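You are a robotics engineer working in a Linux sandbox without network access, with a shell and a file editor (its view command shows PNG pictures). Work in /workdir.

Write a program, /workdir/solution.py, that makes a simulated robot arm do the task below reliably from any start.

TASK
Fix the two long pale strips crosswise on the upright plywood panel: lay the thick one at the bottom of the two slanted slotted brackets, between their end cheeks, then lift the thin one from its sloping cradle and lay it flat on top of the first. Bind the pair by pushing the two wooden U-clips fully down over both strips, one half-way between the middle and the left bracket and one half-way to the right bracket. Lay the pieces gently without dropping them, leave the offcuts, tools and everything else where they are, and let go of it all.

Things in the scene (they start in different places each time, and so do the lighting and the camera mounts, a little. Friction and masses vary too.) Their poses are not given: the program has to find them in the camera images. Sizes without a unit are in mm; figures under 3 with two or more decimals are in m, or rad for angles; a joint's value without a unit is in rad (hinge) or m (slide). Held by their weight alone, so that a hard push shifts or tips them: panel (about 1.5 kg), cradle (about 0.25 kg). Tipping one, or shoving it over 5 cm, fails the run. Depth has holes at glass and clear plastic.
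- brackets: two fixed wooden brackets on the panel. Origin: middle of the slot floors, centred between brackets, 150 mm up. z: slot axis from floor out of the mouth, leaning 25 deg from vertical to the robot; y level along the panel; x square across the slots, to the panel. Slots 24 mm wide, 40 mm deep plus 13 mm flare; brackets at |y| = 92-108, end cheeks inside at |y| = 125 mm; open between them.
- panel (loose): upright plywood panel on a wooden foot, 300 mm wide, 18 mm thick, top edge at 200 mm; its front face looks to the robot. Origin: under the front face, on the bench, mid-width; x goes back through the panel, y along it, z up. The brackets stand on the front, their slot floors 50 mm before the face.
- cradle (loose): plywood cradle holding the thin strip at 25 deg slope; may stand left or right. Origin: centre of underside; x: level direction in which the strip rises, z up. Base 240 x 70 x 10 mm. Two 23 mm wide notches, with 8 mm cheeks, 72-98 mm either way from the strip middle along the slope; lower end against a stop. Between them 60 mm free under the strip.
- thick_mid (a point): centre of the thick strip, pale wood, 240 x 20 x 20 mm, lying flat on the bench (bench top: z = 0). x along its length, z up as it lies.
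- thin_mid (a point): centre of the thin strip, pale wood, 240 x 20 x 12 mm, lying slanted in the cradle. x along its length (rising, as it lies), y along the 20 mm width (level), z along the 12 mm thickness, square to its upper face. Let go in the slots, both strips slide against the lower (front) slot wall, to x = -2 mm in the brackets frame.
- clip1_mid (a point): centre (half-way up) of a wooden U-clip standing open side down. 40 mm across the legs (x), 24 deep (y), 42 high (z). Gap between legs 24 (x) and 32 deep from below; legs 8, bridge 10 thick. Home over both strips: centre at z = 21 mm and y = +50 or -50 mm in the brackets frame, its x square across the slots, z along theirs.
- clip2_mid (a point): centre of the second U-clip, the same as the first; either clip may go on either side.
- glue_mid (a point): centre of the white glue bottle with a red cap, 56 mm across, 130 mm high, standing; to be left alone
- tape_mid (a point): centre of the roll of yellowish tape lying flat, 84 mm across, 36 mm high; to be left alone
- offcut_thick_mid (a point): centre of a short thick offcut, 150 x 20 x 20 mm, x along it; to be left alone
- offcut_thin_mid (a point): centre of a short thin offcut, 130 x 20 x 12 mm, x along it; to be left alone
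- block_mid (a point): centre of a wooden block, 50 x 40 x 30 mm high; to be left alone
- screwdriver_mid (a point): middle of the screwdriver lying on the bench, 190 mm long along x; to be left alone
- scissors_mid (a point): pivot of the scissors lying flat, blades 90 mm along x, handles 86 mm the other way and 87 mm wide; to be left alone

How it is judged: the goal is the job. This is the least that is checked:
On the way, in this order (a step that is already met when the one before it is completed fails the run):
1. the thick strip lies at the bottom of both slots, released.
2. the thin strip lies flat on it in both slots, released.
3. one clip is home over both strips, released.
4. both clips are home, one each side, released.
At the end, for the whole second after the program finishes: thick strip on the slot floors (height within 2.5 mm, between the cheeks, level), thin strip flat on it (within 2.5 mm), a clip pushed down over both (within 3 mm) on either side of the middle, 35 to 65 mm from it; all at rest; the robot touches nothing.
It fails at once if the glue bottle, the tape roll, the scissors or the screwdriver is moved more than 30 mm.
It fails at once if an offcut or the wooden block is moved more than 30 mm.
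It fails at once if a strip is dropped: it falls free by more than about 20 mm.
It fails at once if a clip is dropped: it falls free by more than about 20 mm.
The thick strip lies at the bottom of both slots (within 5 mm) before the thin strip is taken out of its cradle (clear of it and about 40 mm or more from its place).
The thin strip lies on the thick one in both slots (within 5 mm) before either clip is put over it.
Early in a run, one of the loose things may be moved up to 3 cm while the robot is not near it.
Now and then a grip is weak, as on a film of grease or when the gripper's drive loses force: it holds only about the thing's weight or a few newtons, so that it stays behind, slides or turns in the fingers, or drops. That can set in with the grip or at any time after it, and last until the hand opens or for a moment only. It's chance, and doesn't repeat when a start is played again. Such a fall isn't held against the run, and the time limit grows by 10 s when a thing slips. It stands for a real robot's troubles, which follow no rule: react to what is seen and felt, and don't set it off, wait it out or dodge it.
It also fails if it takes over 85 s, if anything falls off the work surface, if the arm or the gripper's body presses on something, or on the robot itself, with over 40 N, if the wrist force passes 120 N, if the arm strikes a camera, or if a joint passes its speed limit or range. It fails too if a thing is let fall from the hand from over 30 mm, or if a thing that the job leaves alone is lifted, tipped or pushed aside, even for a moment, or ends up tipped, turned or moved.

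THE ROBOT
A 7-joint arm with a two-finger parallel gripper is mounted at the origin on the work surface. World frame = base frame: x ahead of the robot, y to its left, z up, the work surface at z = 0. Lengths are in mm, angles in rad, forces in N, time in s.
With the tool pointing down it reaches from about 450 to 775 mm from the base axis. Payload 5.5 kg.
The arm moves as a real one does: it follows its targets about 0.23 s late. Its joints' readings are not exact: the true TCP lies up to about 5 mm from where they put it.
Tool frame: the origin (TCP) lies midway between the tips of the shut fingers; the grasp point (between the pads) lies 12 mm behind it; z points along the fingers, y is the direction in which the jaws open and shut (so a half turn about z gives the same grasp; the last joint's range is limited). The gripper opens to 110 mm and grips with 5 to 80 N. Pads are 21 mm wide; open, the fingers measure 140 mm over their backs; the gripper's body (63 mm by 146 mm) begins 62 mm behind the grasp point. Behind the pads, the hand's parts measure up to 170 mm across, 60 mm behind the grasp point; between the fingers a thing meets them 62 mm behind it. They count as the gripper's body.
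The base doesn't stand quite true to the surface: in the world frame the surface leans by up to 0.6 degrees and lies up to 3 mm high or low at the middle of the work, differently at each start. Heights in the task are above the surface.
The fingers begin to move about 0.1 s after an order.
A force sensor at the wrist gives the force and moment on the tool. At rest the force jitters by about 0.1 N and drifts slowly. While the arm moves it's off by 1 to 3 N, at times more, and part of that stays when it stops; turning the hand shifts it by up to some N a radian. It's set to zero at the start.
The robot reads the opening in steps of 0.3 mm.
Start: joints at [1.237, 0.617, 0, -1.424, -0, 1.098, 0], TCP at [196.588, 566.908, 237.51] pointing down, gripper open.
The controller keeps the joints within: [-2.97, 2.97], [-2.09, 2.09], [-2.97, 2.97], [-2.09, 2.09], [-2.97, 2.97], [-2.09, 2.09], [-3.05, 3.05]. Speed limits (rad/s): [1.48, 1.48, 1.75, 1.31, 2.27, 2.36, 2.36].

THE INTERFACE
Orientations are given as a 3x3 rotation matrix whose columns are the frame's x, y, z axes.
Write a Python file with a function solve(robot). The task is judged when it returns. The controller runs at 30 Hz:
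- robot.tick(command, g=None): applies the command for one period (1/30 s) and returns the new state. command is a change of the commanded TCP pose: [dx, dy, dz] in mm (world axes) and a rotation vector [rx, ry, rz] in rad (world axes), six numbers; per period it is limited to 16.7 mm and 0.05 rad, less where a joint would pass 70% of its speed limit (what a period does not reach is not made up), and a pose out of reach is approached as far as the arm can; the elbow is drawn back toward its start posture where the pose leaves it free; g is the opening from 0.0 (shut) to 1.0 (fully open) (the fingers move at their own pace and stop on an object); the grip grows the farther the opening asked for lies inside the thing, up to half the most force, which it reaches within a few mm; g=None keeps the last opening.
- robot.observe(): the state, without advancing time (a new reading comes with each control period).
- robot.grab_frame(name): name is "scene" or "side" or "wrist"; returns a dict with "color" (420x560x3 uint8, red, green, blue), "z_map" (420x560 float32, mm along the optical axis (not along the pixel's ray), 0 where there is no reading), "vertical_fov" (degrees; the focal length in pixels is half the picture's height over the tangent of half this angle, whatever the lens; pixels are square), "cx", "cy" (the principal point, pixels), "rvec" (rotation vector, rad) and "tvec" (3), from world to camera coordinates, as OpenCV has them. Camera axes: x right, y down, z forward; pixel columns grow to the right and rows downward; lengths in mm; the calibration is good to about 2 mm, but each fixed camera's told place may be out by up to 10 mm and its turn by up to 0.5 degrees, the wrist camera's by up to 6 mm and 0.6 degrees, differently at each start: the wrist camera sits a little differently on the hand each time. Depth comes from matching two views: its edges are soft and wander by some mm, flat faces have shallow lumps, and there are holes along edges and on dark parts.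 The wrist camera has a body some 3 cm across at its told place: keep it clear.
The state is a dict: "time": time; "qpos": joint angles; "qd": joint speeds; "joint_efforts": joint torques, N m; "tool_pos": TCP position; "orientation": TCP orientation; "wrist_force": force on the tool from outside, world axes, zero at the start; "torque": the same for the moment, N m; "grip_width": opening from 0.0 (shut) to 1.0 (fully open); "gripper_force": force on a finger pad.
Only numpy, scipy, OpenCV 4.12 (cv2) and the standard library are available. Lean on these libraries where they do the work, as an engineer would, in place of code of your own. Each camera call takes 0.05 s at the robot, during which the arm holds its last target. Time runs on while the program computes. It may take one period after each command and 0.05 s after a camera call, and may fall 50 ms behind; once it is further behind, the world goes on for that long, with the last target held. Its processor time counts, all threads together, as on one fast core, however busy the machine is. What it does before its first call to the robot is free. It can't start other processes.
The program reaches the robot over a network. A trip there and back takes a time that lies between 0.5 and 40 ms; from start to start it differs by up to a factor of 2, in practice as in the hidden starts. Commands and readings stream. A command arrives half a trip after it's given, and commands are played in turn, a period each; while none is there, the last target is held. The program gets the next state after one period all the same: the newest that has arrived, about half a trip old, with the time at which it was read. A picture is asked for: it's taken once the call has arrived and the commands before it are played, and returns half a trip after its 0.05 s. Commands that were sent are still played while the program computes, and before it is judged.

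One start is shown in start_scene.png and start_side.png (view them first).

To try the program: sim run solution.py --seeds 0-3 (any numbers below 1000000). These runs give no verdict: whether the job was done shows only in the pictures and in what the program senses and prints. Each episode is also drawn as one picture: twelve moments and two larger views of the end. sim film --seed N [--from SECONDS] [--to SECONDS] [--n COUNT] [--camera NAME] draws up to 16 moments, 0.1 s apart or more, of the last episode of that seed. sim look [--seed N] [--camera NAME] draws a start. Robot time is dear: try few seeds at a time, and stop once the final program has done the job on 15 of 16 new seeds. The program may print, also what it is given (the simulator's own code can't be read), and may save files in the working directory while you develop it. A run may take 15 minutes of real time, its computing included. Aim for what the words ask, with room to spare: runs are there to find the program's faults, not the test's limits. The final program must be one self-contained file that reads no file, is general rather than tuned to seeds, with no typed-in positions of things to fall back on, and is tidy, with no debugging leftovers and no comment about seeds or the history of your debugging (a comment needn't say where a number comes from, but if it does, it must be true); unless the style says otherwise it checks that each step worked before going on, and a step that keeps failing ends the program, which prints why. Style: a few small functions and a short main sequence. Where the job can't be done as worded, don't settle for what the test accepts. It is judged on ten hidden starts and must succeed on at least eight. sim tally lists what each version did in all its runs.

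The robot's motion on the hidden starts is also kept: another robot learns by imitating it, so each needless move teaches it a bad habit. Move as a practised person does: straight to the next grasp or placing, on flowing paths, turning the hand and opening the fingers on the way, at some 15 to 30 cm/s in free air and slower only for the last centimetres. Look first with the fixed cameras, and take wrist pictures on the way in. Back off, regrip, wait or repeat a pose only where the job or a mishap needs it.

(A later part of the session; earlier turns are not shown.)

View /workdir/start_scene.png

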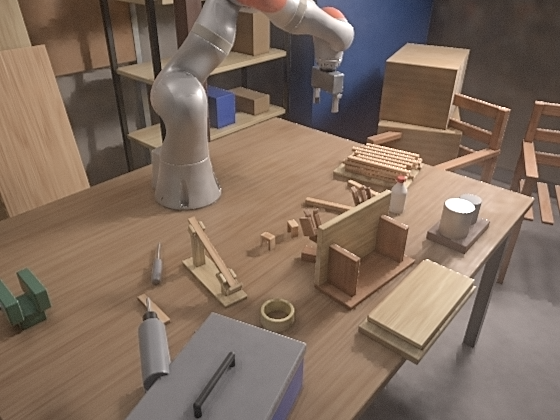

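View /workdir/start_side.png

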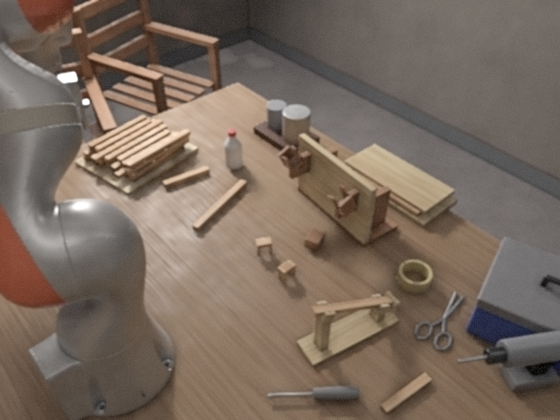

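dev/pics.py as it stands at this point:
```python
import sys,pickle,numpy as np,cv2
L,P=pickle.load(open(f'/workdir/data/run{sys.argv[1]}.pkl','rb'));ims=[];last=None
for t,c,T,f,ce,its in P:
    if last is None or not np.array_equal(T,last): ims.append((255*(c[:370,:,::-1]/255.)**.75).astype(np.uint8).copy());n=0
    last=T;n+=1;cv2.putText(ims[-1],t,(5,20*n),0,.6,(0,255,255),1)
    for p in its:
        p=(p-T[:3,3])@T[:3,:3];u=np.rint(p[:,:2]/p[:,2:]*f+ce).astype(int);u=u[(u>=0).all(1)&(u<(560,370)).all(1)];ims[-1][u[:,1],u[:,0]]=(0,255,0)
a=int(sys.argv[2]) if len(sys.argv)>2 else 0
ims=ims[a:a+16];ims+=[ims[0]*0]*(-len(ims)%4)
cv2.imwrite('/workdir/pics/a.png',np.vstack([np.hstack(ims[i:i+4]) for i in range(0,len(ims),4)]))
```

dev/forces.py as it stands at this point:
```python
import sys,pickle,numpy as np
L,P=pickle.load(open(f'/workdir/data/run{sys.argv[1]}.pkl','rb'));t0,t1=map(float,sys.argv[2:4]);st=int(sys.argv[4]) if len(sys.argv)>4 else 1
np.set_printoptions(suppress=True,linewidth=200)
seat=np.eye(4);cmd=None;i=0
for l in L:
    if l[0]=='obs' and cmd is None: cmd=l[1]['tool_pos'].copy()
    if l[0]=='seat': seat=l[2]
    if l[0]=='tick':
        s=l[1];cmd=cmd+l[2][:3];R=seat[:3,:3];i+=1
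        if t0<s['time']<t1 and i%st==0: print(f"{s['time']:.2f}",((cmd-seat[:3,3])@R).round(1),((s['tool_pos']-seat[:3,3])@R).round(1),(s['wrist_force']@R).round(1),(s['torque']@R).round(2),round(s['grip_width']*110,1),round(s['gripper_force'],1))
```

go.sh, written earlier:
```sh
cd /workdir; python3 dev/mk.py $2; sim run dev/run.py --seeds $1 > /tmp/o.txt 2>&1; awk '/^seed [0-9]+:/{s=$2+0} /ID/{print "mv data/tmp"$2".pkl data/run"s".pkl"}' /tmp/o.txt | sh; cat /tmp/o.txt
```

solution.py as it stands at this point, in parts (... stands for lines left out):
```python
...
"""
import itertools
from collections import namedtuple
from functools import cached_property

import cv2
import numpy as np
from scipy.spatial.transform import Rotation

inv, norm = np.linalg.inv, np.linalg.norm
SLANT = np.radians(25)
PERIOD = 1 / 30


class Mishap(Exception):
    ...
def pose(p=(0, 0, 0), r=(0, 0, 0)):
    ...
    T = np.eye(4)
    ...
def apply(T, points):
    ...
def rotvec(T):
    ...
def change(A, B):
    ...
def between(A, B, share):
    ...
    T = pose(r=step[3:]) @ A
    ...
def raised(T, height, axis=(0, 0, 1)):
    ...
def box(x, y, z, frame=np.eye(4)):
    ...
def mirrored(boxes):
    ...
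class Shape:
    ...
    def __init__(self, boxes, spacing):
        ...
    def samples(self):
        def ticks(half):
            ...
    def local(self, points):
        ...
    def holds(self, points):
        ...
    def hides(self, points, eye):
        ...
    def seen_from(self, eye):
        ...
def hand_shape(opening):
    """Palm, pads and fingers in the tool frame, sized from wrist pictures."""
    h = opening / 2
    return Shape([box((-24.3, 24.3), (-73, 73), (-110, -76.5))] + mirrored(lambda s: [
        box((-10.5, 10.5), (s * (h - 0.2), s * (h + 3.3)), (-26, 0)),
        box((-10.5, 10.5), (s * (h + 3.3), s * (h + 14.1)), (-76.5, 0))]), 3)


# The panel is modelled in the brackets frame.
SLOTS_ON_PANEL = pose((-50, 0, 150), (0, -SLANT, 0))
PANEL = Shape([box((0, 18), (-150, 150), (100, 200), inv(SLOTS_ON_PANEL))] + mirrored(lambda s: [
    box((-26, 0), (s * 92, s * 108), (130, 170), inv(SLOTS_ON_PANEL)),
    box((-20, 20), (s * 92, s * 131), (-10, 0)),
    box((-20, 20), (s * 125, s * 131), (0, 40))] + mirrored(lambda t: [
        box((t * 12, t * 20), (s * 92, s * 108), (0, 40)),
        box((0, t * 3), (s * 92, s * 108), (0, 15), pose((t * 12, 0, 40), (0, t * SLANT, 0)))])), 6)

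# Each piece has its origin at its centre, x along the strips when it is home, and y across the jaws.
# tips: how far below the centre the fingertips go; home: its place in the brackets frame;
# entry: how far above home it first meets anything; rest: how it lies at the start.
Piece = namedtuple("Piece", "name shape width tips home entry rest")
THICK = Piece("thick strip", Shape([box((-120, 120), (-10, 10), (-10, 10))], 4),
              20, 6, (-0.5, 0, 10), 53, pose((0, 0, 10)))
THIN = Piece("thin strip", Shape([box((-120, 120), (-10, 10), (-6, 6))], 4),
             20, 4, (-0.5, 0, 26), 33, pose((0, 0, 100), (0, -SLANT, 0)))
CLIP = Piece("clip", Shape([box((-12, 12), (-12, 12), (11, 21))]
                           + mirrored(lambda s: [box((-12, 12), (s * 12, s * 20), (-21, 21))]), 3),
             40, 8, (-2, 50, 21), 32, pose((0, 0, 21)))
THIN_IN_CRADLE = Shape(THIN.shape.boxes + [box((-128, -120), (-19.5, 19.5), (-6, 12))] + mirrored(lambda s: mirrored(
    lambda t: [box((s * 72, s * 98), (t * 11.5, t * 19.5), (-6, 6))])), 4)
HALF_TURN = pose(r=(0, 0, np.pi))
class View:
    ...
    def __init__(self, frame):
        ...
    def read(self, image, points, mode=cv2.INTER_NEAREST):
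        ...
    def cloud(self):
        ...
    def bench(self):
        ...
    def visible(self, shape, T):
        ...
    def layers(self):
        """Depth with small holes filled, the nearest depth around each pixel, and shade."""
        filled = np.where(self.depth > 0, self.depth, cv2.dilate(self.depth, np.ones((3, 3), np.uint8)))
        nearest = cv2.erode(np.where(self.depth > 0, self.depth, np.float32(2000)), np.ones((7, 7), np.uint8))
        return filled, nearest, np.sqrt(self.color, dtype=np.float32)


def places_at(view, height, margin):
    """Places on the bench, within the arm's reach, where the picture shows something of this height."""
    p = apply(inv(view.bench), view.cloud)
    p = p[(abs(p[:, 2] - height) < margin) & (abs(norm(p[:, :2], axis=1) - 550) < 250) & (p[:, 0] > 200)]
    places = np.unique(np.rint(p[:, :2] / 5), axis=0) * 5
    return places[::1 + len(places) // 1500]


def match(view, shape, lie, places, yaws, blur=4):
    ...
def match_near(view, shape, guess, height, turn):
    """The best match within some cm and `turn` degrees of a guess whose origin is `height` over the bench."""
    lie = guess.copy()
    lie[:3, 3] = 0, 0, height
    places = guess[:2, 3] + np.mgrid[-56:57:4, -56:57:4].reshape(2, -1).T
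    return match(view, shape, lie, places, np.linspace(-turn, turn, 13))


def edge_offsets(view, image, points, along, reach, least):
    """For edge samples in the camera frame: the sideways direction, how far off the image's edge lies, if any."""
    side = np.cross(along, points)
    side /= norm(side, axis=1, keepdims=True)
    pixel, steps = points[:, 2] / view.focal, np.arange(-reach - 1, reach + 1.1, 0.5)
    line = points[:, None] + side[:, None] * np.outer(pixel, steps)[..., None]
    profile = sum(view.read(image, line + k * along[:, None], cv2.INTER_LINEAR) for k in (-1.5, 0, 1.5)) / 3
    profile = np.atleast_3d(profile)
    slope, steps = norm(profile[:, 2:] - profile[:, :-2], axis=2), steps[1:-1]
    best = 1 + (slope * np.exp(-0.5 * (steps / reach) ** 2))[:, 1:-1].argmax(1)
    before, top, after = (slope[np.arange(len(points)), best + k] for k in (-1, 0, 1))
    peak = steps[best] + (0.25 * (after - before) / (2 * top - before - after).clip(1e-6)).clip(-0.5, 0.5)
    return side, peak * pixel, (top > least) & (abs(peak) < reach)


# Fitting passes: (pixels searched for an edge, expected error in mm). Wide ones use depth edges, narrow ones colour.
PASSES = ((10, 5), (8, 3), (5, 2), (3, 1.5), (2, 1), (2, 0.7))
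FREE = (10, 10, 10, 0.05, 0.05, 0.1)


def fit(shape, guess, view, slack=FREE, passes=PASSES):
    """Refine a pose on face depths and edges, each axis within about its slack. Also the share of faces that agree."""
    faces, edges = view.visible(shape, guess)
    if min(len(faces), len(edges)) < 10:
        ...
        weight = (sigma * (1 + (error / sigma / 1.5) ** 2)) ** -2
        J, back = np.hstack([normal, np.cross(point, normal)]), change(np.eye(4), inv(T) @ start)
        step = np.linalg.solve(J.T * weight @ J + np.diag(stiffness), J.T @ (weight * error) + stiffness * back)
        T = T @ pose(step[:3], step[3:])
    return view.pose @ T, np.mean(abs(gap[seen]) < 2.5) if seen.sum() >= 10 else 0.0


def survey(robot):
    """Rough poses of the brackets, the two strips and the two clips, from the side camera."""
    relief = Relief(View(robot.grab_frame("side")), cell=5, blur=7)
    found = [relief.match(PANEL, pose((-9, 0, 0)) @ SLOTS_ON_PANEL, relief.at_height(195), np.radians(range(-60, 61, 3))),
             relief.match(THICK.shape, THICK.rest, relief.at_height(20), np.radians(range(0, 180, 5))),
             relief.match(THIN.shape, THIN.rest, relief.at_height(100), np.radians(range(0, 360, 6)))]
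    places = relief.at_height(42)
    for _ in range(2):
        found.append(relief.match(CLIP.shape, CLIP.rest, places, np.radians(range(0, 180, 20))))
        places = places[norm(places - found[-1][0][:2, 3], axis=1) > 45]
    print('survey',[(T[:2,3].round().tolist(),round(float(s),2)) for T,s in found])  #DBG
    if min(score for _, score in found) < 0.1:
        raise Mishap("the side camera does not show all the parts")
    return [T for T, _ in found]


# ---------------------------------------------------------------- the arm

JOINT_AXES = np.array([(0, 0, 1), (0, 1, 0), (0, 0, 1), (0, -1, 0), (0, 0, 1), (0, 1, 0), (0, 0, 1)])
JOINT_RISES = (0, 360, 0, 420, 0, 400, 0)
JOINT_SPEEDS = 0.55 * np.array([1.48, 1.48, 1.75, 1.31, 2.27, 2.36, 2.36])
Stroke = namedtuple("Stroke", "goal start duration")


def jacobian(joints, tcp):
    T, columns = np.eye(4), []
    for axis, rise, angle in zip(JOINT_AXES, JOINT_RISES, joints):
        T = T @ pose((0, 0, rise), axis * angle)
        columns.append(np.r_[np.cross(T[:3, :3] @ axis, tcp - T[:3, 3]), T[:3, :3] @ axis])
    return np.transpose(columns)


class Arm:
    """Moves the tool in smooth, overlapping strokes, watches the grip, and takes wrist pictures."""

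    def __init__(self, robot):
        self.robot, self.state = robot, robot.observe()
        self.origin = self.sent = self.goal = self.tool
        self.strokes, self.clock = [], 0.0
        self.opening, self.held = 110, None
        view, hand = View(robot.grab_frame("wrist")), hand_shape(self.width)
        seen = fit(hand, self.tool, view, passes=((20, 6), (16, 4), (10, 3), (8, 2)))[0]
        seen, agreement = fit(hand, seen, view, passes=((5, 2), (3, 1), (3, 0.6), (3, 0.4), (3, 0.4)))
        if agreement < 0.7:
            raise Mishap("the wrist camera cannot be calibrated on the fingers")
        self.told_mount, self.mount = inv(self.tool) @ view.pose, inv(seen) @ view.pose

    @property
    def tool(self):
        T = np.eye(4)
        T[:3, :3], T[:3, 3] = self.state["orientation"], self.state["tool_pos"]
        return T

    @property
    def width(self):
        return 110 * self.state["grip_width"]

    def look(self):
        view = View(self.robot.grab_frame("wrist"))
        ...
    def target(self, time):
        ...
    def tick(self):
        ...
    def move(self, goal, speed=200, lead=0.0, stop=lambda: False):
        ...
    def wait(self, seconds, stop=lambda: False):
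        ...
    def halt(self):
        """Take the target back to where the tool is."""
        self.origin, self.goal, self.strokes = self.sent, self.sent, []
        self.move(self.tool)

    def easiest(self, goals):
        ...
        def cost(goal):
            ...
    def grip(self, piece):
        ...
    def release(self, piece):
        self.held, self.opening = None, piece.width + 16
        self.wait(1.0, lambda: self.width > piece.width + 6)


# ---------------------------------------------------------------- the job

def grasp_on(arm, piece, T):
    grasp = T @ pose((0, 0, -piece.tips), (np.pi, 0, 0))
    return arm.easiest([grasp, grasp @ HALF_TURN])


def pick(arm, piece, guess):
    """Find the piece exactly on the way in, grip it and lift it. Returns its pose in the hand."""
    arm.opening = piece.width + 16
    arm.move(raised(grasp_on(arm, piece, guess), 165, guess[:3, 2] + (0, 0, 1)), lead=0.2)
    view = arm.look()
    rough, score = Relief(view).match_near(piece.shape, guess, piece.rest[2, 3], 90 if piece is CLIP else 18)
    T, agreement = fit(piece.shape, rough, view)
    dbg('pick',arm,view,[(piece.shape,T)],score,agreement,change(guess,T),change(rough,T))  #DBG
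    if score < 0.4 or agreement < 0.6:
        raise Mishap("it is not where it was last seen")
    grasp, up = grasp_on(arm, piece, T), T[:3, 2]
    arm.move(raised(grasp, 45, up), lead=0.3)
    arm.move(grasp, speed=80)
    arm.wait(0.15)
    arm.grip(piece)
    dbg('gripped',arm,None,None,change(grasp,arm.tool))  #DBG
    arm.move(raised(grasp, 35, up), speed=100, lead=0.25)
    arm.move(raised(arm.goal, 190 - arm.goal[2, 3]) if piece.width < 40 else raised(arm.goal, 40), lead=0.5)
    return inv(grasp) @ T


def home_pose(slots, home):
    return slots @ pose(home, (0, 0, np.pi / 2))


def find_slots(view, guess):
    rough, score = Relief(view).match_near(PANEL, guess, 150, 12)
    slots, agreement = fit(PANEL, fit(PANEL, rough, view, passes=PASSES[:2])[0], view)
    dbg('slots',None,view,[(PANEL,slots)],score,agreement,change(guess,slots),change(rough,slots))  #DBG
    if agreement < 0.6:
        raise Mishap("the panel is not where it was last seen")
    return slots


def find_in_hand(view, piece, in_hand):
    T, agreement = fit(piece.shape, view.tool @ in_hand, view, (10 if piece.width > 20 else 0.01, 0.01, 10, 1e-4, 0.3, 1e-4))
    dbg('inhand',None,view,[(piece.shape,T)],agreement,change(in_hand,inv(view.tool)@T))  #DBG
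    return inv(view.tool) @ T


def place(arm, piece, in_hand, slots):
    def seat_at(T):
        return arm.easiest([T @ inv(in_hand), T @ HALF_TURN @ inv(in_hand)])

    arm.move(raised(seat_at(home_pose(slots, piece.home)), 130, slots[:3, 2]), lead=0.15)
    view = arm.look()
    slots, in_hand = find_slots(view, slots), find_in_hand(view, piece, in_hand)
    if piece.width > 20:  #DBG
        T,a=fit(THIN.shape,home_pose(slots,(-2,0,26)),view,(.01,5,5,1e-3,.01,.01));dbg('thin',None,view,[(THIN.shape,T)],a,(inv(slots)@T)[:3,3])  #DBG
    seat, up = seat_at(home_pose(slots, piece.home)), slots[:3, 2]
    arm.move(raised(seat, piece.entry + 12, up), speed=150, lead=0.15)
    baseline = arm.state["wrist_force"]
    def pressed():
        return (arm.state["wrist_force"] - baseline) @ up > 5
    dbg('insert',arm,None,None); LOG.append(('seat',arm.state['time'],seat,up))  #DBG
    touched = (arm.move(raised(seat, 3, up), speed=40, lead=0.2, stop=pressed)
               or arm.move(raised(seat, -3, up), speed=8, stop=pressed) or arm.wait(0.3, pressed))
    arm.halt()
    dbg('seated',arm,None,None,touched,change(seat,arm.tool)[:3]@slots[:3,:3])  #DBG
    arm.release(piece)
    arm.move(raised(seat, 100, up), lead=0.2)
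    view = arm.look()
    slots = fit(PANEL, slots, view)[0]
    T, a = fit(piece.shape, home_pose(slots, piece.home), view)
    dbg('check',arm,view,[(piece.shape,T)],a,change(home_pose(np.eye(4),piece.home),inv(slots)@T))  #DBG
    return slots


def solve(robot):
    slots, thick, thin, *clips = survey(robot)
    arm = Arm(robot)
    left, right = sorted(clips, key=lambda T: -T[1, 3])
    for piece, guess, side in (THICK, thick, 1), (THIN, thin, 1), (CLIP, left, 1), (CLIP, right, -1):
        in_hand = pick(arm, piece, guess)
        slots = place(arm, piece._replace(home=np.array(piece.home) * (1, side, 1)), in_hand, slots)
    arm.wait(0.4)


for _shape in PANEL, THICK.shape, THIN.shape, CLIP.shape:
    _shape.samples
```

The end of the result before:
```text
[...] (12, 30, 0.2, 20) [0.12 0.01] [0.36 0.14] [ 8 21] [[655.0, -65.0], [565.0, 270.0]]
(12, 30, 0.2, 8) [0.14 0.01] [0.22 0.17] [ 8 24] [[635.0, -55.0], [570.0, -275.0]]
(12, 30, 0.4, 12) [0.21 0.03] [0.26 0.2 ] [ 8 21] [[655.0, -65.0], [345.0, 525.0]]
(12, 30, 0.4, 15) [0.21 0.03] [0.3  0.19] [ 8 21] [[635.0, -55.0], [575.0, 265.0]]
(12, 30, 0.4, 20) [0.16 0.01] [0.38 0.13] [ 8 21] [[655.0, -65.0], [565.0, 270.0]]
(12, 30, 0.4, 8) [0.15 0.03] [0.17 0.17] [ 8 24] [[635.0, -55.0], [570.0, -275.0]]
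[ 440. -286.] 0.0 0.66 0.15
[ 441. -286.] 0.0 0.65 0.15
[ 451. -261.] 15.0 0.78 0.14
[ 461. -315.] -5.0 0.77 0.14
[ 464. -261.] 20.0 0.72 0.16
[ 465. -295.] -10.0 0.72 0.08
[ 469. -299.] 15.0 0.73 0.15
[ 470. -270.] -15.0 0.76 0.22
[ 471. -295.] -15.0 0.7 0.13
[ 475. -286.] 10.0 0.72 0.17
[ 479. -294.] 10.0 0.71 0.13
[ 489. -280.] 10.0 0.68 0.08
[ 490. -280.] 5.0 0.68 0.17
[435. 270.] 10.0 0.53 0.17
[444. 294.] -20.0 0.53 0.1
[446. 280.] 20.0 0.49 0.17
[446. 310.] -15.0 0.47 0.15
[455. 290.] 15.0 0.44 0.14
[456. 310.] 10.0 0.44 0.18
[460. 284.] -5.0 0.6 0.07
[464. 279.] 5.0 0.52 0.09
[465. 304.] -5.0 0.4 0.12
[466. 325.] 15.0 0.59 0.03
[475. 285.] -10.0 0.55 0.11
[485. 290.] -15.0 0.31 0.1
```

```bash
cd /workdir; python3 - <<'E'
s=open('solution.py').read()
s=s.replace("from scipy.spatial.transform","from scipy.spatial import KDTree\nfrom scipy.spatial.transform")
a=s.index('def places_at');b=s.index('def edge_offsets')
s=s[:a]+'''def places_at(view, height, margin, reach=660):
    """Places on the bench, within the arm's reach, where the picture shows something of this height."""
    p = apply(inv(view.bench), view.cloud)
    distance = norm(p[:, :2], axis=1)
    p = p[(abs(p[:, 2] - height) < margin) & (distance > 370) & (distance < reach) & (p[:, 0] > 200)]
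    places = np.unique(np.rint(p[:, :2] / 5), axis=0) * 5
    return places[::1 + len(places) // 1500]


def match(view, shape, lie, places, yaws, blur=4):
    """Shift and turn a shape, lying as given, to where its top is seen with nothing beside it.

    Returns the score and the pose, with its height counted from the bench.
    """
    if not len(places):
        return -1, lie
    eye, ways = apply(inv(lie), np.array([0, 0, 1e4])), np.array([(1, 0, 0), (-1, 0, 0), (0, 1, 0), (0, -1, 0)])
    faces, shuffle = shape.seen_from(eye)[0], np.random.default_rng(0).permutation
    top = shuffle(apply(lie, faces[faces[:, 1] @ lie[2, :3] > 0.7, 0]))[:80]
    ring = (top[:, None] + ways * (12 + blur)).reshape(-1, 3)
    covered = [shape.hides(apply(inv(lie), ring * (1, 1, 0) + way * blur), eye) for way in ways]
    probes = np.vstack([top, shuffle(ring[~np.any(covered, 0)])[:40]])
    to_camera = inv(view.pose) @ view.bench
    shifts, scores = (places @ to_camera[:3, :2].T).astype(np.float32)[:, None], []
    for yaw in np.radians(yaws):
        points = shifts + apply(to_camera @ pose(r=(0, 0, yaw)), probes).astype(np.float32)
        behind = view.read(view.depth, points) - points[..., 2]
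        hidden, touching = behind < -60, 1 / (1 + (behind / blur) ** 2)
        there = np.where(hidden, 0.2, touching)[:, :len(top)]
        beside = np.where(hidden, 0.2, np.maximum(touching, behind < 0))[:, len(top):]
        scores.append(there.mean(1) - beside.mean(1))
    i, j = np.unravel_index(np.argmax(scores), np.shape(scores))
    return scores[i][j], pose((*places[j], 0), (0, 0, np.radians(yaws[i]))) @ lie


def match_near(view, shape, guess, turn):
    """The best match within some cm and `turn` degrees of a guess: its score and world pose."""
    places = guess[:2, 3] + np.mgrid[-56:57:4, -56:57:4].reshape(2, -1).T
    score, T = match(view, shape, pose((*-guess[:2, 3], 0)) @ guess, places, np.linspace(-turn, turn, 13))
    return score, view.bench @ T


'''+s[b:]
a=s.index('def survey');b=s.index('# ---------------------------------------------------------------- the arm')
s=s[:a]+'''def survey(robot):
    """Rough poses of the brackets, the two strips and the left and right clip, from the side camera."""
    view = View(robot.grab_frame("side"))
    found = [match(view, PANEL, pose((-9, 0, 0)) @ SLOTS_ON_PANEL, places_at(view, 195, 10, 800), range(-45, 46, 3), 12),
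             match(view, THICK.shape, THICK.lies[0], places_at(view, 20, 10), range(0, 180, 5), 12),
             match(view, THIN_IN_CRADLE, THIN.lies[0], places_at(view, 100, 20), range(120, 241, 5), 12)]
    cradle = apply(found[2][1], THIN.shape.samples[0][:, 0])
    tall = KDTree(np.vstack([view.cloud[view.cloud[:, 2] > 75], cradle])[:, :2])
    places = places_at(view, 42, 10)
    places = places[tall.query(places, distance_upper_bound=60)[0] > 60]
    for _ in range(2):
        found.append(match(view, CLIP.shape, CLIP.lies[0], places, range(0, 180, 20), 12))
        places = places[norm(places - found[-1][1][:2, 3], axis=1) > 45]
    print('survey',[(T[:2,3].round().tolist(),round(float(s),2)) for s,T in found])  #DBG
    if min(score for score, _ in found) < 0.1:
        raise Mishap("the side camera does not show all the parts")
    slots, thick, thin, *clips = (T for _, T in found)
    return slots, thick, thin, *sorted(clips, key=lambda T: -T[1, 3])


def find_slots(view, guess):
    """The brackets frame in a wrist picture."""
    score, rough = match_near(view, PANEL, raised(guess, 150 - guess[2, 3]), 12)
    slots, agreement = fit(PANEL, fit(PANEL, rough, view, passes=PASSES[:2])[0], view)
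    dbg('slots',None,view,[(PANEL,slots)],score,agreement,change(guess,slots),change(rough,slots))  #DBG
    if agreement < 0.7:
        raise Mishap("the panel is not where it was last seen")
    return slots


def find_in_hand(view, piece, in_hand):
    """A held piece's pose in the tool frame. It can only slide on the pads and turn between them."""
    slack = (10 if piece.shape is CLIP.shape else 0.01, 0.01, 10, 1e-4, 0.3, 1e-4)
    for slide, turn in itertools.product((0, 8, -8, 16), (0, 0.15, -0.15, 0.35, -0.35)):
        T, agreement = fit(piece.shape, view.tool @ in_hand @ pose((0, 0, -slide), (0, turn, 0)), view, slack)
        if agreement > 0.8:
            dbg('inhand',None,view,[(piece.shape,T)],agreement,slide,turn,change(in_hand,inv(view.tool)@T))  #DBG
            return inv(view.tool) @ T
    dbg('inhand?',None,view,[])  #DBG
    raise Mishap("it has shifted too far in the fingers")


def home_pose(piece, slots):
    return slots @ pose(piece.home, (0, 0, np.pi / 2))


def is_home(piece, slots, T):
    """Whether a piece at pose T is down in its place, at both ends."""
    home = inv(home_pose(piece, slots)) @ T
    along, across, height = abs(home[:3, 3])
    return along < 10 and across < 4 and height + abs(home[2, 0]) * piece.shape.half[0, 0] < 2.5 and home[2, 2] > 0.98


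'''+s[b:]
s=s.replace("rest: how it lies at the start.","lies: how it may lie on the bench, the first as at the start.").replace('entry rest")','entry lies")')
s=s.replace("53, pose((0, 0, 10)))","53, [pose((0, 0, 10))])").replace("33, pose((0, 0, 100), (0, -SLANT, 0)))","27, [pose((0, 0, 100), (0, -SLANT, 0)), pose((0, 0, 6))])").replace("32, pose((0, 0, 21)))","32, [pose((0, 0, 21))])")
s=s.replace("(-0.5, 0, 10), 53","(-1, 0, 10), 47").replace("(-0.5, 0, 26)","(-1, 0, 26)")
s=s.replace('''        self.origin, self.goal, self.strokes = self.sent, self.sent, []
        self.move(self.tool)
''','''        self.origin, self.goal, self.strokes = self.sent, self.tool, [Stroke(self.tool, self.clock, 2 * PERIOD)]
        self.wait(2 * PERIOD)

    def off_goal(self):
        return self.tool[:3, 3] - self.goal[:3, 3]
''')
a=s.index('def grasp_on')
s=s[:a]+'''def grasp_on(arm, piece, T):
    grasp = T @ pose((0, 0, -piece.tips), (np.pi, 0, 0))
    return arm.easiest([grasp, grasp @ HALF_TURN])


def seat_at(arm, in_hand, T):
    """The tool pose that puts the held piece at T, either way round."""
    return arm.easiest([T @ inv(in_hand), T @ HALF_TURN @ inv(in_hand)])


def pick(arm, piece, guess):
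    """Find the piece exactly on the way in, grip it and lift it clear. Returns its pose in the hand."""
    is_clip = piece.shape is CLIP.shape
    shape = THIN_IN_CRADLE if piece is THIN and abs(guess[2, 0]) > 0.4 else piece.shape
    arm.opening = piece.width + 16
    arm.move(raised(grasp_on(arm, piece, guess), 130 if is_clip else 165, guess[:3, 2] + (0, 0, 1)), lead=0.15)
    view = arm.look()
    score, rough = match_near(view, shape, guess, 90 if is_clip else 18)
    T, agreement = fit(shape, rough, view, RESTING)
    dbg('pick',arm,view,[(shape,T)],score,agreement,change(guess,T),change(rough,T))  #DBG
    if score < 0.4 or agreement < 0.7:
        raise Mishap("it is not where it was last seen")
    grasp, up = grasp_on(arm, piece, T), T[:3, 2]
    arm.move(raised(grasp, 50, up), lead=0.3)
    arm.move(grasp, speed=90)
    arm.wait(0.6, lambda: norm(arm.off_goal()) < 1.2)
    arm.grip(piece)
    dbg('gripped',arm,None,None,change(grasp,arm.tool),arm.state['wrist_force'][2])  #DBG
    arm.move(raised(grasp, 55, up), speed=110, lead=0.25)
    if not is_clip and arm.goal[2, 3] < 190:
        arm.move(raised(arm.goal, 190 - arm.goal[2, 3]), lead=0.5)
    return inv(grasp) @ T


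def lower(arm, seat, up, entry):
    """Line up over the seat, then lower the held piece until it bears on something."""
    arm.move(raised(seat, entry + 10, up), speed=160, lead=0.05)
    arm.wait(0.5, lambda: norm(np.cross(arm.off_goal(), up)) < 3)
    felt = []

    def bears():
        felt.append((arm.state["wrist_force"] @ up, arm.state["torque"] @ seat[:3, 1]))
        push, twist = felt[-1] - np.median(felt[-20:], 0)
        return push > 3.5 or abs(twist) > 0.17

    LOG.append(('seat',arm.state['time'],seat,up))  #DBG
    if not arm.move(raised(seat, 0.8, up), speed=45, stop=bears):
        arm.move(raised(seat, -3, up), speed=5, stop=bears) or arm.wait(0.2, bears)
    arm.halt()
    dbg('lowered',arm,None,None,change(seat,arm.tool)[:3]@seat[:3,:3])  #DBG


def place(arm, piece, in_hand, slots):
    """Carry the piece to the brackets, seat it and let go. Returns the brackets frame as seen on the way."""
    is_clip = piece.shape is CLIP.shape
    for nudge in 0, 1.5, -1.5:
        # Looking from the robot's side keeps the held piece from hiding the bracket under the camera.
        over = slots @ pose((-15, 0, 115) if is_clip else (-35, 0, 140))
        arm.move(seat_at(arm, in_hand, home_pose(piece, over)) @ pose((0 if is_clip else -15, 0, 0)), lead=0.05)
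        view = arm.look()
        slots, in_hand = find_slots(view, slots), find_in_hand(view, piece, in_hand)
        if is_clip:  #DBG
            T,a=fit(THIN.shape,home_pose(THIN,slots),view,(.01,5,5,1e-3,.01,.01));dbg('thin',None,view,[(THIN.shape,T)],a,(inv(slots)@T)[:3,3])  #DBG
        seat, up = seat_at(arm, in_hand, home_pose(piece, slots @ pose((nudge, 0, 0)))), slots[:3, 2]
        lower(arm, seat, up, piece.entry)
        view = arm.look()
        before, in_hand = in_hand, find_in_hand(view, piece, in_hand)
        if is_home(piece, slots, view.tool @ in_hand):
            arm.release(piece)
            arm.move(raised(seat, 100, up), lead=0.15)
            return slots
        print(f"{piece.name}: it stopped short, lining it up again")
        tilt = (inv(before) @ in_hand)[2, 0]
        if not is_clip and abs(tilt) > 0.01:  # the end that was pushed up sticks out over a cheek
            in_hand = in_hand @ pose((5 * np.sign(tilt), 0, 0))
        arm.move(raised(seat, piece.entry + 20, up), speed=100, lead=0.2)
    raise Mishap("it does not go down into its place")


def seen_home(view, piece, slots):
    slots = fit(PANEL, slots, view, (3, 1, 3, 0.01, 0.01, 0.01))[0]
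    T, agreement = fit(piece.shape, home_pose(piece, slots), view, (3, 3, 10, 0.01, 0.05, 0.05))
    dbg('check',None,view,[(piece.shape,T)],agreement,change(home_pose(piece,np.eye(4)),inv(slots)@T))  #DBG
    return agreement > 0.7 and is_home(piece, slots, T)


def install(arm, piece, guess, slots):
    for _ in range(3):
        try:
            slots = place(arm, piece, pick(arm, piece, guess), slots)
            if seen_home(arm.look(), piece, slots):
                return slots
            raise Mishap("it is not in its place after letting go")
        except Mishap as why:
            print(f"{piece.name}: {why}")
            if "slipped" not in str(why) and "grip" not in str(why): raise  #DBG
            print(arm.state['time'],arm.tool[:3,3])  #DBG
            if arm.tool[2,3]-guess[2,3]>50: arm.halt();arm.wait(1);raise  #DBG
    raise Mishap(f"the {piece.name} could not be put in its place")


def solve(robot):
    slots, thick, thin, left, right = survey(robot)
    arm = Arm(robot)
    for piece, guess in (THICK, thick), (THIN, thin), (CLIP, left), (CLIP._replace(home=(-2, -50, 21)), right):
        slots = install(arm, piece, guess, slots)
    arm.wait(0.4)


for _shape in PANEL, THICK.shape, THIN.shape, THIN_IN_CRADLE, CLIP.shape:
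    _shape.samples
'''
s=s.replace("FREE = (10, 10, 10, 0.05, 0.05, 0.1)","FREE, RESTING = (10, 10, 10, 0.05, 0.05, 0.1), (10, 10, 10, 0.004, 0.01, 0.2)")
open('solution.py','w').write(s)
E
sh dev/go.sh 0-1; python3 dev/pics.py 0
```

View /workdir/pics/a.png

```text
seed 0: stopped at 22.00 s: the program stopped with an error, or used up its computing time (22.0 s, 0.1 s of it while the program computed)
  peaks (forces smoothed over 0.04 s; joint_speed as a share of its limit): {'wrist_N': 18.2, 'joint_speed': 0.58}
  printed:
    Traceback (most recent call last):
      File "/workdir/dev/run.py", line 576, in solve
        try: _solve(Rec(robot))
             ~~~~~~^^^^^^^^^^^^
      File "/workdir/dev/run.py", line 555, in solve
        slots = install(arm, piece, guess, slots)
      File "/workdir/dev/run.py", line 539, in install
        slots = place(arm, piece, pick(arm, piece, guess), slots)
      File "/workdir/dev/run.py", line 526, in place
        raise Mishap("it does not go down into its place")
    program.Mishap: it does not go down into its place
    survey [([616.0, 31.0], 0.29), ([435.0, 265.0], 0.62), ([440.0, -285.0], 0.59), ([465.0, -60.0], 0.61), ([460.0, 70.0], 0.41)]
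      2.1 pick 0.85 1.0 [27.8, 8.4, 3.2, -0.6, -0.2, 2.0] [3.8, 0.4, -0.0, -0.6, -0.3, -1.0]
      3.7 gripped [0.0, -0.0, 0.1, -0.0, 0.0, -0.0] 3.6
      5.6 slots 0.52 0.96 [32.4, 11.2, 1.7, 0.4, -0.1, -2.7] [4.8, -0.4, -0.9, 0.2, 0.1, 1.3]
      5.6 inhand 0.99 0.0 0.0 [0.0, 0.0, 0.4, 0.0, 0.2, -0.0]
      8.4 lowered [-0.0, -0.2, 0.1]
      8.4 inhand 1.0 0.0 0.0 [0.0, 0.0, 0.0, 0.0, 0.2, -0.0]
      9.1 check 1.0 [-0.9, 0.0, 0.4, 0.1, -0.1, -0.1]
     11.0 pick 0.83 0.96 [14.4, -3.3, 1.4, -0.6, 0.3, 2.6] [1.9, 0.3, 0.2, -0.3, 0.0, -0.4]
     12.6 gripped [0.0, 0.0, 0.1, 0.0, 0.0, -0.0] 1.67
     14.9 slots 0.39 0.86 [-4.0, -34.6, -0.9, -0.3, -0.5, -0.1] [4.4, -2.2, -1.5, -0.4, -0.3, -0.1]
     14.9 inhand 0.98 0.0 0.0 [-0.0, -0.0, 0.3, 0.0, -0.0, 0.0]
     16.6 lowered [-0.1, -0.1, -15.2]
     16.6 inhand 0.97 0.0 0.0 [-0.0, 0.0, -0.2, 0.0, 4.1, -0.0]
    thin strip: it stopped short, lining it up again
     17.5 slots 0.33 0.9 [1.4, 7.2, 0.0, 0.1, 0.2, 0.1] [1.7, 7.7, -1.2, -0.1, 0.3, -1.9]
     17.5 inhand 0.97 0.0 0.0 [-0.0, 0.0, -0.4, 0.0, 0.5, -0.0]
     19.2 lowered [-1.3, -0.1, -15.2]
     19.2 inhand 0.96 0.0 0.0 [-0.1, 0.0, -0.4, 0.0, 3.9, 0.0]
    thin strip: it stopped short, lining it up again
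     20.1 slots 0.34 0.91 [3.8, 27.7, 0.1, 0.0, 0.2, -0.2] [4.1, 0.2, -1.1, -0.2, 0.3, -0.2]
     20.1 inhand 0.98 0.0 0.0 [-0.0, 0.0, -0.1, 0.0, 0.3, -0.0]
     21.7 lowered [-2.4, -0.4, -15.1]
     21.7 inhand 0.98 0.0 0.0 [0.0, 0.0, 0.3, 0.0, -3.1, -0.0]
    thin strip: it stopped short, lining it up again
    thin strip: it does not go down into its place
    ID 366869
seed 1: ran (36.19 s, 0.08 s of it while the program computed)
  peaks (forces smoothed over 0.04 s; joint_speed as a share of its limit): {'wrist_N': 65.13, 'joint_speed': 0.57}
  printed:
    survey [([637.0, 31.0], 0.38), ([445.0, 275.0], 0.48), ([465.0, -315.0], 0.73), ([455.0, 50.0], 0.75), ([445.0, -85.0], 0.5)]
      2.0 pick 0.87 0.98 [12.4, 7.5, -2.3, -0.1, 0.6, 1.1] [-3.7, -0.6, -0.0, 0.2, 0.0, 1.1]
      3.6 gripped [0.0, -0.0, 0.1, -0.0, -0.0, 0.0] 2.67
      5.9 slots 0.66 0.94 [6.6, 3.5, -3.8, 0.2, 0.8, -2.0] [1.2, 0.3, -0.0, -0.1, 0.2, 0.0]
      5.9 inhand 0.98 0.0 0.0 [0.0, 0.0, -0.5, 0.0, -0.0, -0.0]
      8.5 lowered [-0.0, 0.3, -0.6]
      8.5 inhand 0.98 0.0 0.0 [0.0, 0.0, -0.1, 0.0, -0.0, -0.0]
      9.3 check 1.0 [-0.4, 0.0, 0.6, -0.2, 1.1, -0.1]
     11.2 pick 0.71 0.95 [1.7, 1.9, -1.2, -0.3, 0.9, 0.4] [0.1, 1.0, 0.5, 0.1, -0.0, 0.4]
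     12.8 gripped [0.1, 0.0, 0.1, 0.0, 0.0, 0.0] 0.93
     15.5 slots 0.44 0.93 [1.8, -1.8, 0.6, -0.5, -0.0, -0.3] [1.0, 1.7, 0.6, -0.3, -0.4, -0.3]
     15.5 inhand 0.98 0.0 0.0 [0.0, 0.0, -0.8, 0.0, -0.1, -0.0]
     17.8 lowered [0.0, -0.3, 0.1]
     17.8 inhand 0.98 0.0 0.0 [-0.0, 0.0, -0.3, 0.0, 0.2, -0.0]
     18.5 check 0.98 [-1.0, 0.0, 0.7, 0.0, 0.0, -0.1]
     19.4 pick 0.91 0.99 [3.3, 3.9, -2.6, -0.6, 0.1, 1.1] [-0.8, -0.3, 0.1, -0.3, -0.1, 1.1]
     20.9 gripped [-0.0, -0.0, 0.1, 0.0, 0.0, 0.0] 0.55
     22.2 slots 0.3 0.92 [0.1, 0.0, 0.3, -0.1, -0.3, -0.2] [-0.6, -0.6, 0.5, 0.1, -0.6, -0.2]
     22.2 inhand 1.0 0.0 0.0 [-0.8, -0.0, -0.8, 0.0, 0.7, -0.0]
     22.2 thin 0.99 [-1.9, -0.0, 26.3]
     24.9 lowered [0.0, 0.0, 2.9]
     24.9 inhand 0.98 0.0 0.0 [-0.1, 0.0, -3.4, 0.0, 0.6, -0.0]
     25.7 check 1.0 [-2.0, -1.1, 0.6, -0.4, 0.2, -0.1]
     26.8 pick 0.88 0.93 [6.3, 1.5, -2.0, -0.6, 0.6, 5.9] [2.2, -2.7, 0.1, -0.1, 0.3, 5.9]
     28.3 gripped [0.0, 0.0, 0.1, 0.0, 0.0, 0.0] 1.65
     29.8 slots 0.36 0.9 [7.6, -53.2, -0.5, 0.2, 0.1, 0.2] [2.8, 2.2, 0.3, 0.4, -0.2, 2.2]
     29.8 inhand 0.99 0.0 0.0 [-0.7, 0.0, -0.3, 0.0, 0.6, -0.0]
     29.8 thin 0.75 [-4.5, -0.0, 26.2]
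     30.8 lowered [-0.8, -0.9, -44.2]
     30.8 inhand 0.98 0.0 0.0 [-0.2, -0.0, -1.6, -0.0, 0.1, -0.0]
    clip: it stopped short, lining it up again
     31.5 slots 0.27 0.92 [1.6, 52.9, -0.5, 0.2, 0.2, 2.8] [4.6, 0.3, 0.5, 0.4, -0.2, -1.2]
     31.5 inhand 0.97 0.0 0.0 [-0.1, -0.0, 0.1, -0.0, -0.1, -0.0]
     31.5 thin 0.99 [-2.4, -0.0, 26.1]
     33.6 lowered [0.0, -0.3, -1.2]
     33.6 inhand 0.96 0.0 0.0 [0.2, -0.0, -0.1, -0.0, 0.7, -0.0]
     34.4 check 1.0 [-1.8, -1.0, 0.6, -0.6, 0.4, -0.6]
    ID 350380
seed 0 drawn, picture: /workdir/pics/film_32_0.png
seed 1 drawn, picture: /workdir/pics/film_32_1.png
2 run
```

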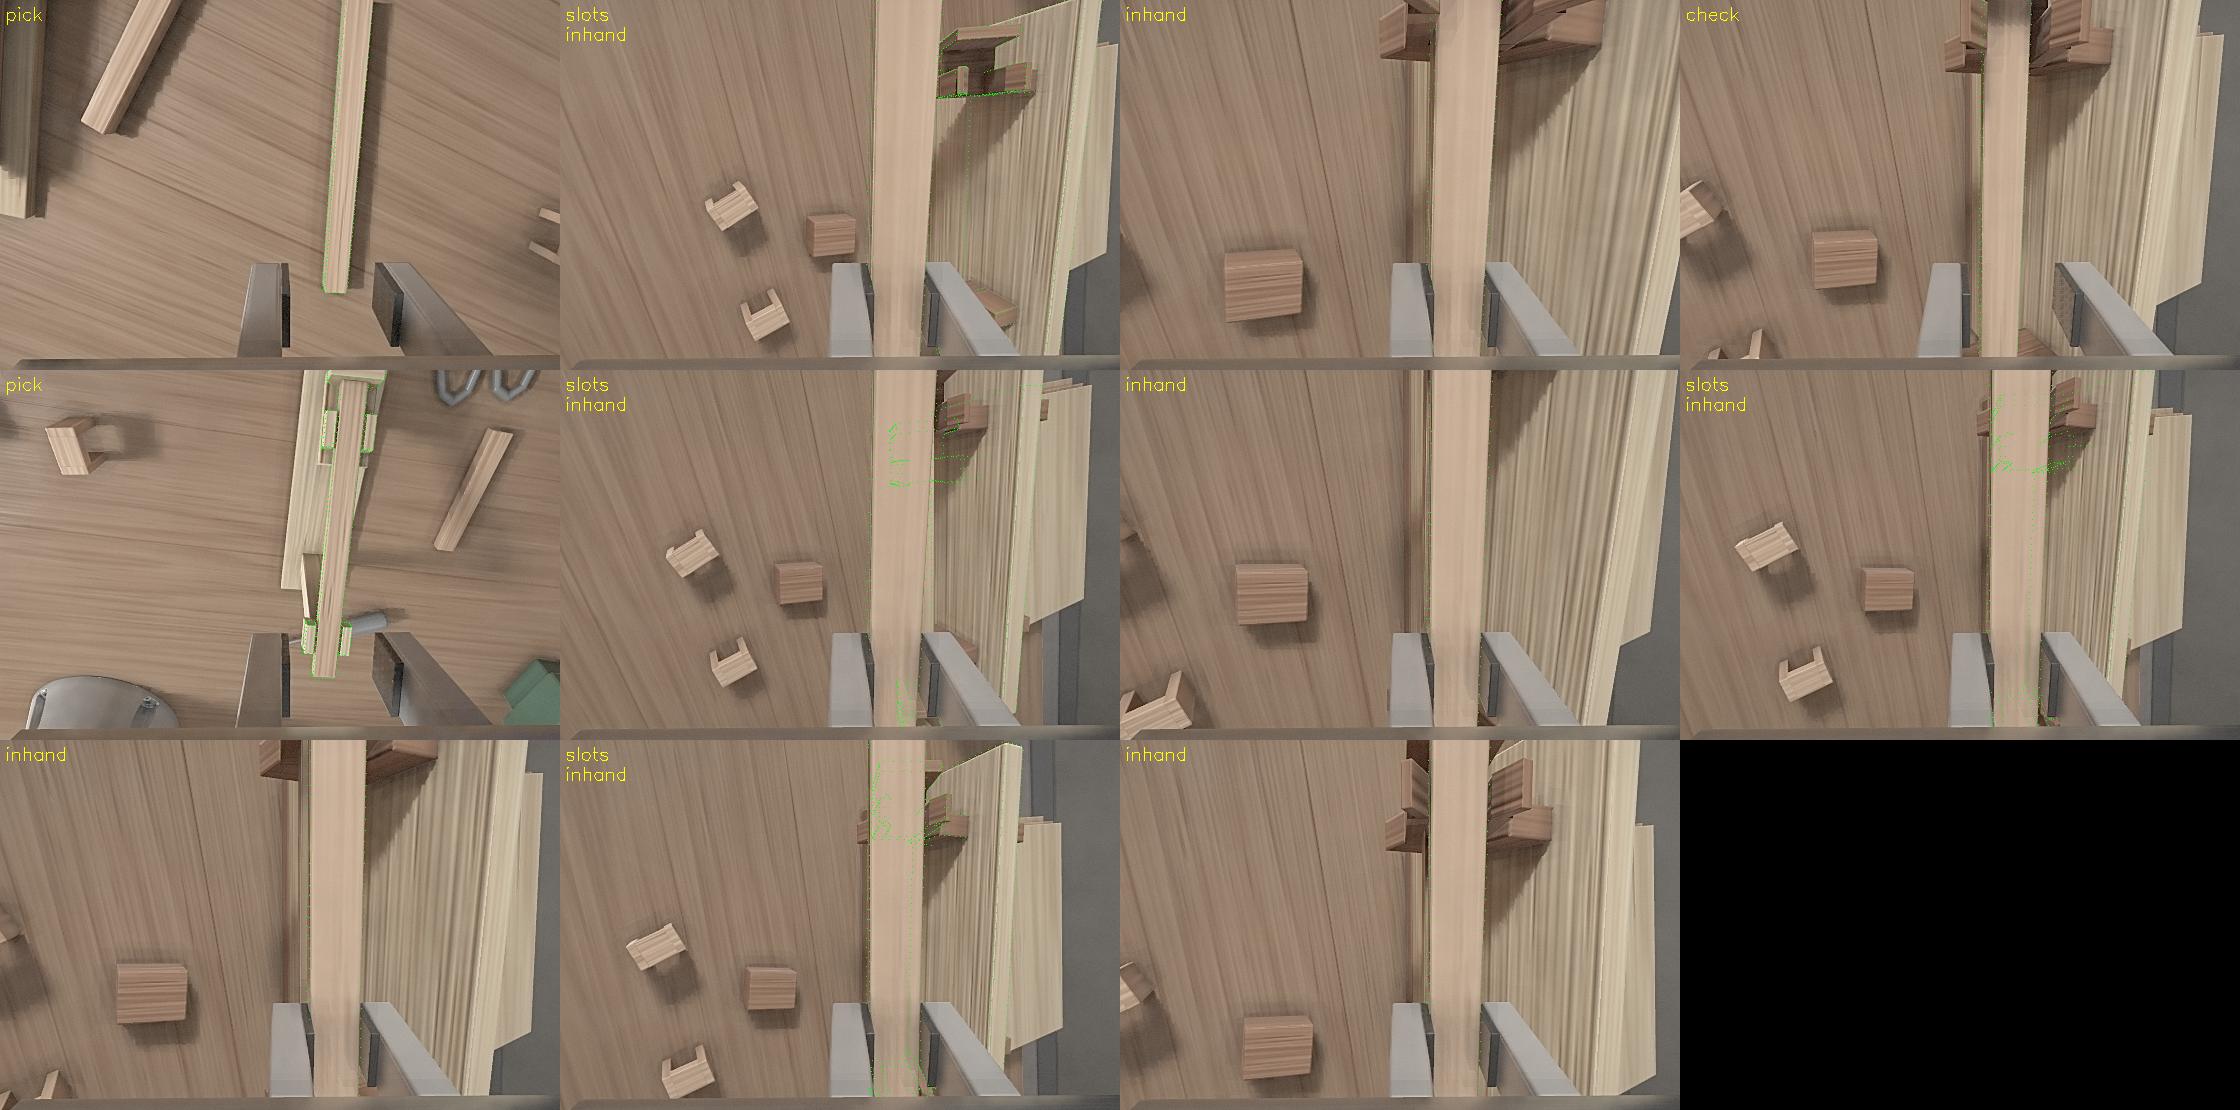

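```bash
cd /workdir; sed -i 's/^def match(view, shape, lie, places, yaws, blur=4):/def match(view, shape, lie, places, yaws, blur=4, count=80):/; s/0.7, 0\]))\[:80\]/0.7, 0]))[:count]/' solution.py
cat > dev/load.py <<'E'
import sys;sys.path.insert(0,'/workdir')
import solution
from solution import *
import pickle,time
solution.dbg=lambda *a:None
def views(k):
    L,P=pickle.load(open(f'/workdir/data/run{k}.pkl','rb'));out=[]
    class R:
        def observe(s): return [l[1] for l in L if l[0]=='obs'][0]
        def grab_frame(s,n): return [l[1] for l in L if l[0]=='frame' and l[2]=='wrist'][0]
    arm=Arm(R())
    for t,c,T,f,ce,its in P:
        for l in L:
            if l[0]=='tick': st=l[1]
            if l[0]=='frame' and np.array_equal(l[1]['color'][::9,::9],c[::9,::9]): break
        v=View(l[1]);v.tool=v.pose@inv(arm.told_mount);v.pose=T;v.hand=hand_shape(st['grip_width']*110+2);v.state=st;out.append((t,v))
    return out,L
def survey_of(L):
    class R:
        def grab_frame(s,n): return [l[1] for l in L if l[0]=='frame' and l[2]=='side'][0]
    return survey(R())
E
cat > dev/t1.py <<'E'
from load import *
rng=np.random.default_rng(1)
for k in sys.argv[1:]:
    V,L=views(k);V=[v for t,v in V if t=='slots'];true=find_slots(V[0],survey_of(L)[0])
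    for v in V:
        tr=fit(PANEL,true,v)[0];e=[];t0=time.process_time()
        for i in range(12):
            g=tr@inv(SLOTS_ON_PANEL);g=g@pose((*rng.uniform(-40,40,2),0),(0,0,rng.uniform(-.1,.1)))@SLOTS_ON_PANEL
            try: e.append(abs(change(tr,find_slots(v,g))[:3]).max())
            except Mishap: e.append(99)
        print(k,change(true,tr)[:3].round(1),np.round(e,1),round((time.process_time()-t0)/12,3))
E
python3 - <<'E'
s=open('solution.py').read()
s=s.replace('''    slots, agreement = fit(PANEL, fit(PANEL, rough, view, passes=PASSES[:2])[0], view)
''','''    # Little but the brackets fixes the panel lengthwise, so slide it along with every sample in use.
    rough = inv(view.bench) @ fit(PANEL, rough, view, passes=PASSES[:3])[0]
    places = rough[:2, 3] + np.outer(range(-110, 111, 2), rough[:2, 1])
    rough = match(view, PANEL, pose((*-rough[:2, 3], 0)) @ rough, places, [0], count=1000)[1]
    slots, agreement = fit(PANEL, view.bench @ rough, view)
''').replace("change(rough,slots))","change(view.bench@rough,slots))")
open('solution.py','w').write(s)
E
cd dev; export OMP_NUM_THREADS=1 OPENBLAS_NUM_THREADS=1; python3 t1.py 0 1; python3 forces.py 1 23.6 25.1
```

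```text
survey [([616.0, 31.0], 0.29), ([435.0, 265.0], 0.62), ([440.0, -285.0], 0.59), ([465.0, -60.0], 0.61), ([460.0, 70.0], 0.41)]
0 [-0. -0. -0.] [0. 0. 0. 0. 0. 0. 0. 0. 0. 0. 0. 0.] 0.094
0 [ 1.2 -0.1 -0.6] [0.  6.4 0.  0.  0.  4.9 0.  0.  0.  0.  0.  3.7] 0.096
0 [ 1.5  0.2 -0.4] [40.2  0.  41.2  0.1 44.6  0.   0.   0.1 40.1 38.1 42.1  0. ] 0.095
0 [ 1.2  0.3 -0.7] [37.1 68.6  0.  37.1  0.  37.2  0.  37.1 68.1 37.2  0.1 68. ] 0.1
survey [([637.0, 31.0], 0.38), ([445.0, 275.0], 0.48), ([465.0, -315.0], 0.73), ([455.0, 50.0], 0.75), ([445.0, -85.0], 0.5)]
1 [ 0. -0. -0.] [0. 0. 0. 0. 0. 0. 0. 0. 0. 0. 0. 0.] 0.096
1 [ 1.8 -1.8  0.6] [0.  0.  0.  0.  0.  0.  0.  0.  0.  0.1 0.  0. ] 0.094
1 [ 1.9 -1.8  0.8] [0. 0. 0. 0. 0. 0. 0. 0. 0. 0. 0. 0.] 0.088
1 [ 3.3 -1.7  0.9] [70.8 70.8  0.  70.8 77.4 70.8 71.  70.8 70.8 70.8 70.8 70.8] 0.093
1 [11.5 -1.4 -1.8] [1.7 1.5 1.7 1.7 1.7 1.8 1.7 1.6 1.6 1.7 1.7 1.6] 0.097
23.63 [-0.1  0.  -6.2] [ -0.2  -0.  -20.7] [-0.1  0.3  0. ] [-0.65  0.02 -0.  ] 39.8 3.0
23.67 [-0.1  0.  -4.7] [ -0.2  -0.  -18.6] [-0.2  0.2 -0.2] [-0.64  0.02 -0.01] 39.8 3.0
23.70 [-0.   0.  -3.4] [ -0.2  -0.  -16.4] [-0.5 -0.2  0.4] [-0.64  0.02 -0.  ] 39.8 3.0
23.73 [-0.   0.  -2.4] [ -0.2  -0.  -14.3] [-0.3  0.4  0.3] [-0.64  0.01 -0.  ] 39.8 3.0
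23.77 [-0.   0.  -1.6] [ -0.1  -0.  -12.3] [-0.2 -0.2  0.4] [-0.63  0.01  0.  ] 39.8 3.0
23.80 [-0.   0.  -1.1] [ -0.1  -0.  -10.4] [ 0.1 -0.2  0.5] [-0.64  0.01  0.01] 39.8 3.0
23.83 [-0.   0.  -0.8] [-0.1 -0.  -8.7] [ 0.1 -0.3  0.4] [-0.64  0.02 -0.01] 39.8 3.0
23.87 [-0.   0.  -0.8] [-0.1  0.  -7.2] [-0.4  0.1  0.5] [-0.66  0.01 -0.01] 39.8 3.0
23.90 [-0.   0.  -0.8] [-0.1  0.  -5.8] [-0.3 -0.   0.4] [-0.65  0.02 -0.02] 39.8 3.0
23.93 [-0.   0.  -0.7] [-0.1  0.1 -4.6] [-0.3 -0.1  0.7] [-0.64  0.01 -0.02] 39.8 3.0
23.97 [-0.   0.  -0.6] [-0.1  0.1 -3.6] [-0.7 -0.4  0.5] [-0.65  0.01  0.01] 39.8 3.0
24.00 [-0.   0.  -0.5] [-0.   0.1 -2.9] [-0.8 -0.2  0.4] [-0.63  0.01 -0.01] 39.8 3.0
24.03 [-0.   0.  -0.4] [-0.   0.1 -2.3] [-0.4 -0.1  0.5] [-0.64  0.01  0.  ] 39.8 3.0
24.07 [-0.   0.  -0.2] [-0.   0.1 -1.9] [-0.3  0.1  0.3] [-0.64  0.03  0.01] 39.8 3.0
24.10 [ 0. -0.  0.] [-0.   0.1 -1.5] [-0.1  0.3  0.1] [-0.64  0.02 -0.01] 39.8 3.0
24.13 [ 0.  -0.   0.2] [-0.   0.1 -1.3] [-0.3  0.1 -0. ] [-0.64  0.01 -0.  ] 39.8 3.0
24.17 [ 0.  -0.   0.5] [-0.  0. -1.] [-0.5  0.1 -0.1] [-0.65  0.02 -0.  ] 39.8 3.0
24.20 [ 0.  -0.   0.7] [-0.   0.  -0.8] [-0.3 -0.  -0.1] [-0.63  0.01 -0.01] 39.8 3.0
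24.23 [ 0. -0.  1.] [-0.   0.  -0.6] [-0.4  0.1 -0.3] [-0.65  0.03 -0.  ] 39.8 3.0
24.27 [ 0.  -0.   1.3] [-0.   0.  -0.4] [-0.3  0.1 -0.8] [-0.66  0.02  0.  ] 39.8 3.0
24.30 [ 0.  -0.   1.5] [ 0.   0.  -0.2] [-0.3 -0.  -0.7] [-0.67  0.02 -0.  ] 39.8 3.0
24.33 [ 0.  -0.   1.8] [0.  0.  0.1] [-0.2  0.1 -0.7] [-0.67  0.01 -0.  ] 39.8 3.0
24.37 [ 0. -0.  2.] [0.  0.  0.3] [-0.4  0.1 -0.5] [-0.67  0.02  0.  ] 39.8 3.0
24.40 [ 0.  -0.   2.2] [0.  0.  0.5] [-0.4  0.2 -0.4] [-0.68  0.    0.  ] 39.8 3.0
24.43 [ 0.  -0.   2.4] [0.  0.  0.8] [-0.4  0.3 -0.5] [-0.67  0.02  0.  ] 39.8 3.0
24.47 [ 0.  -0.   2.6] [0. 0. 1.] [-0.3  0.2 -0.6] [-0.68  0.01 -0.  ] 39.8 3.0
24.50 [ 0.  -0.   2.7] [0.  0.  1.3] [-0.4  0.  -0.4] [-0.67  0.01 -0.02] 39.8 3.0
24.53 [ 0.  -0.   2.9] [0.  0.  1.5] [-0.4  0.1 -0.4] [-0.66  0.01 -0.  ] 39.8 3.0
24.57 [ 0.  -0.   2.9] [0.  0.  1.7] [-0.3  0.2 -0.5] [-0.67  0.    0.  ] 39.8 3.0
24.60 [ 0. -0.  3.] [0.  0.  1.9] [-0.4  0.1 -0.4] [-0.66  0.01 -0.  ] 39.8 3.0
24.63 [ 0. -0.  3.] [0.  0.  2.1] [-0.4  0.  -0.4] [-0.67  0.01 -0.  ] 39.8 3.0
24.67 [ 0. -0.  3.] [0.  0.  2.3] [-0.5 -0.  -0.4] [-0.66  0.01 -0.  ] 39.8 3.0
24.70 [ 0. -0.  3.] [0.  0.  2.5] [-0.6 -0.  -0.5] [-0.65  0.01 -0.01] 39.8 3.0
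24.73 [ 0. -0.  3.] [0.  0.  2.6] [-0.5 -0.1 -0.4] [-0.66  0.   -0.  ] 39.8 3.0
24.77 [ 0. -0.  3.] [0.  0.  2.7] [-0.3 -0.1 -0.4] [-0.66  0.   -0.01] 39.8 3.0
24.80 [ 0. -0.  3.] [0.  0.  2.8] [-0.5  0.  -0.4] [-0.66  0.02  0.  ] 39.8 3.0
24.83 [ 0. -0.  3.] [0.  0.  2.8] [-0.4  0.1 -0.5] [-0.67  0.02 -0.01] 39.8 3.0
24.87 [0.  0.  2.9] [0.  0.  2.9] [-0.4  0.  -0.6] [-0.66  0.03 -0.01] 39.8 3.0
24.90 [0.  0.  2.8] [0.  0.  2.9] [-0.4  0.1 -0.4] [-0.65  0.01 -0.01] 39.8 3.0
25.00 [0.  0.  2.8] [0.  0.  2.9] [-0.3 -0.2  0.1] [-0.65  0.01 -0.  ] 39.8 3.0
25.03 [0.  0.  2.8] [0.  0.  2.9] [-0.4 -0.1  0.1] [-0.64  0.01 -0.01] 39.8 3.0
25.07 [0.  0.  2.8] [0.  0.  2.9] [-0.3 -0.1  0.1] [-0.65  0.01 -0.  ] 39.8 3.0
```

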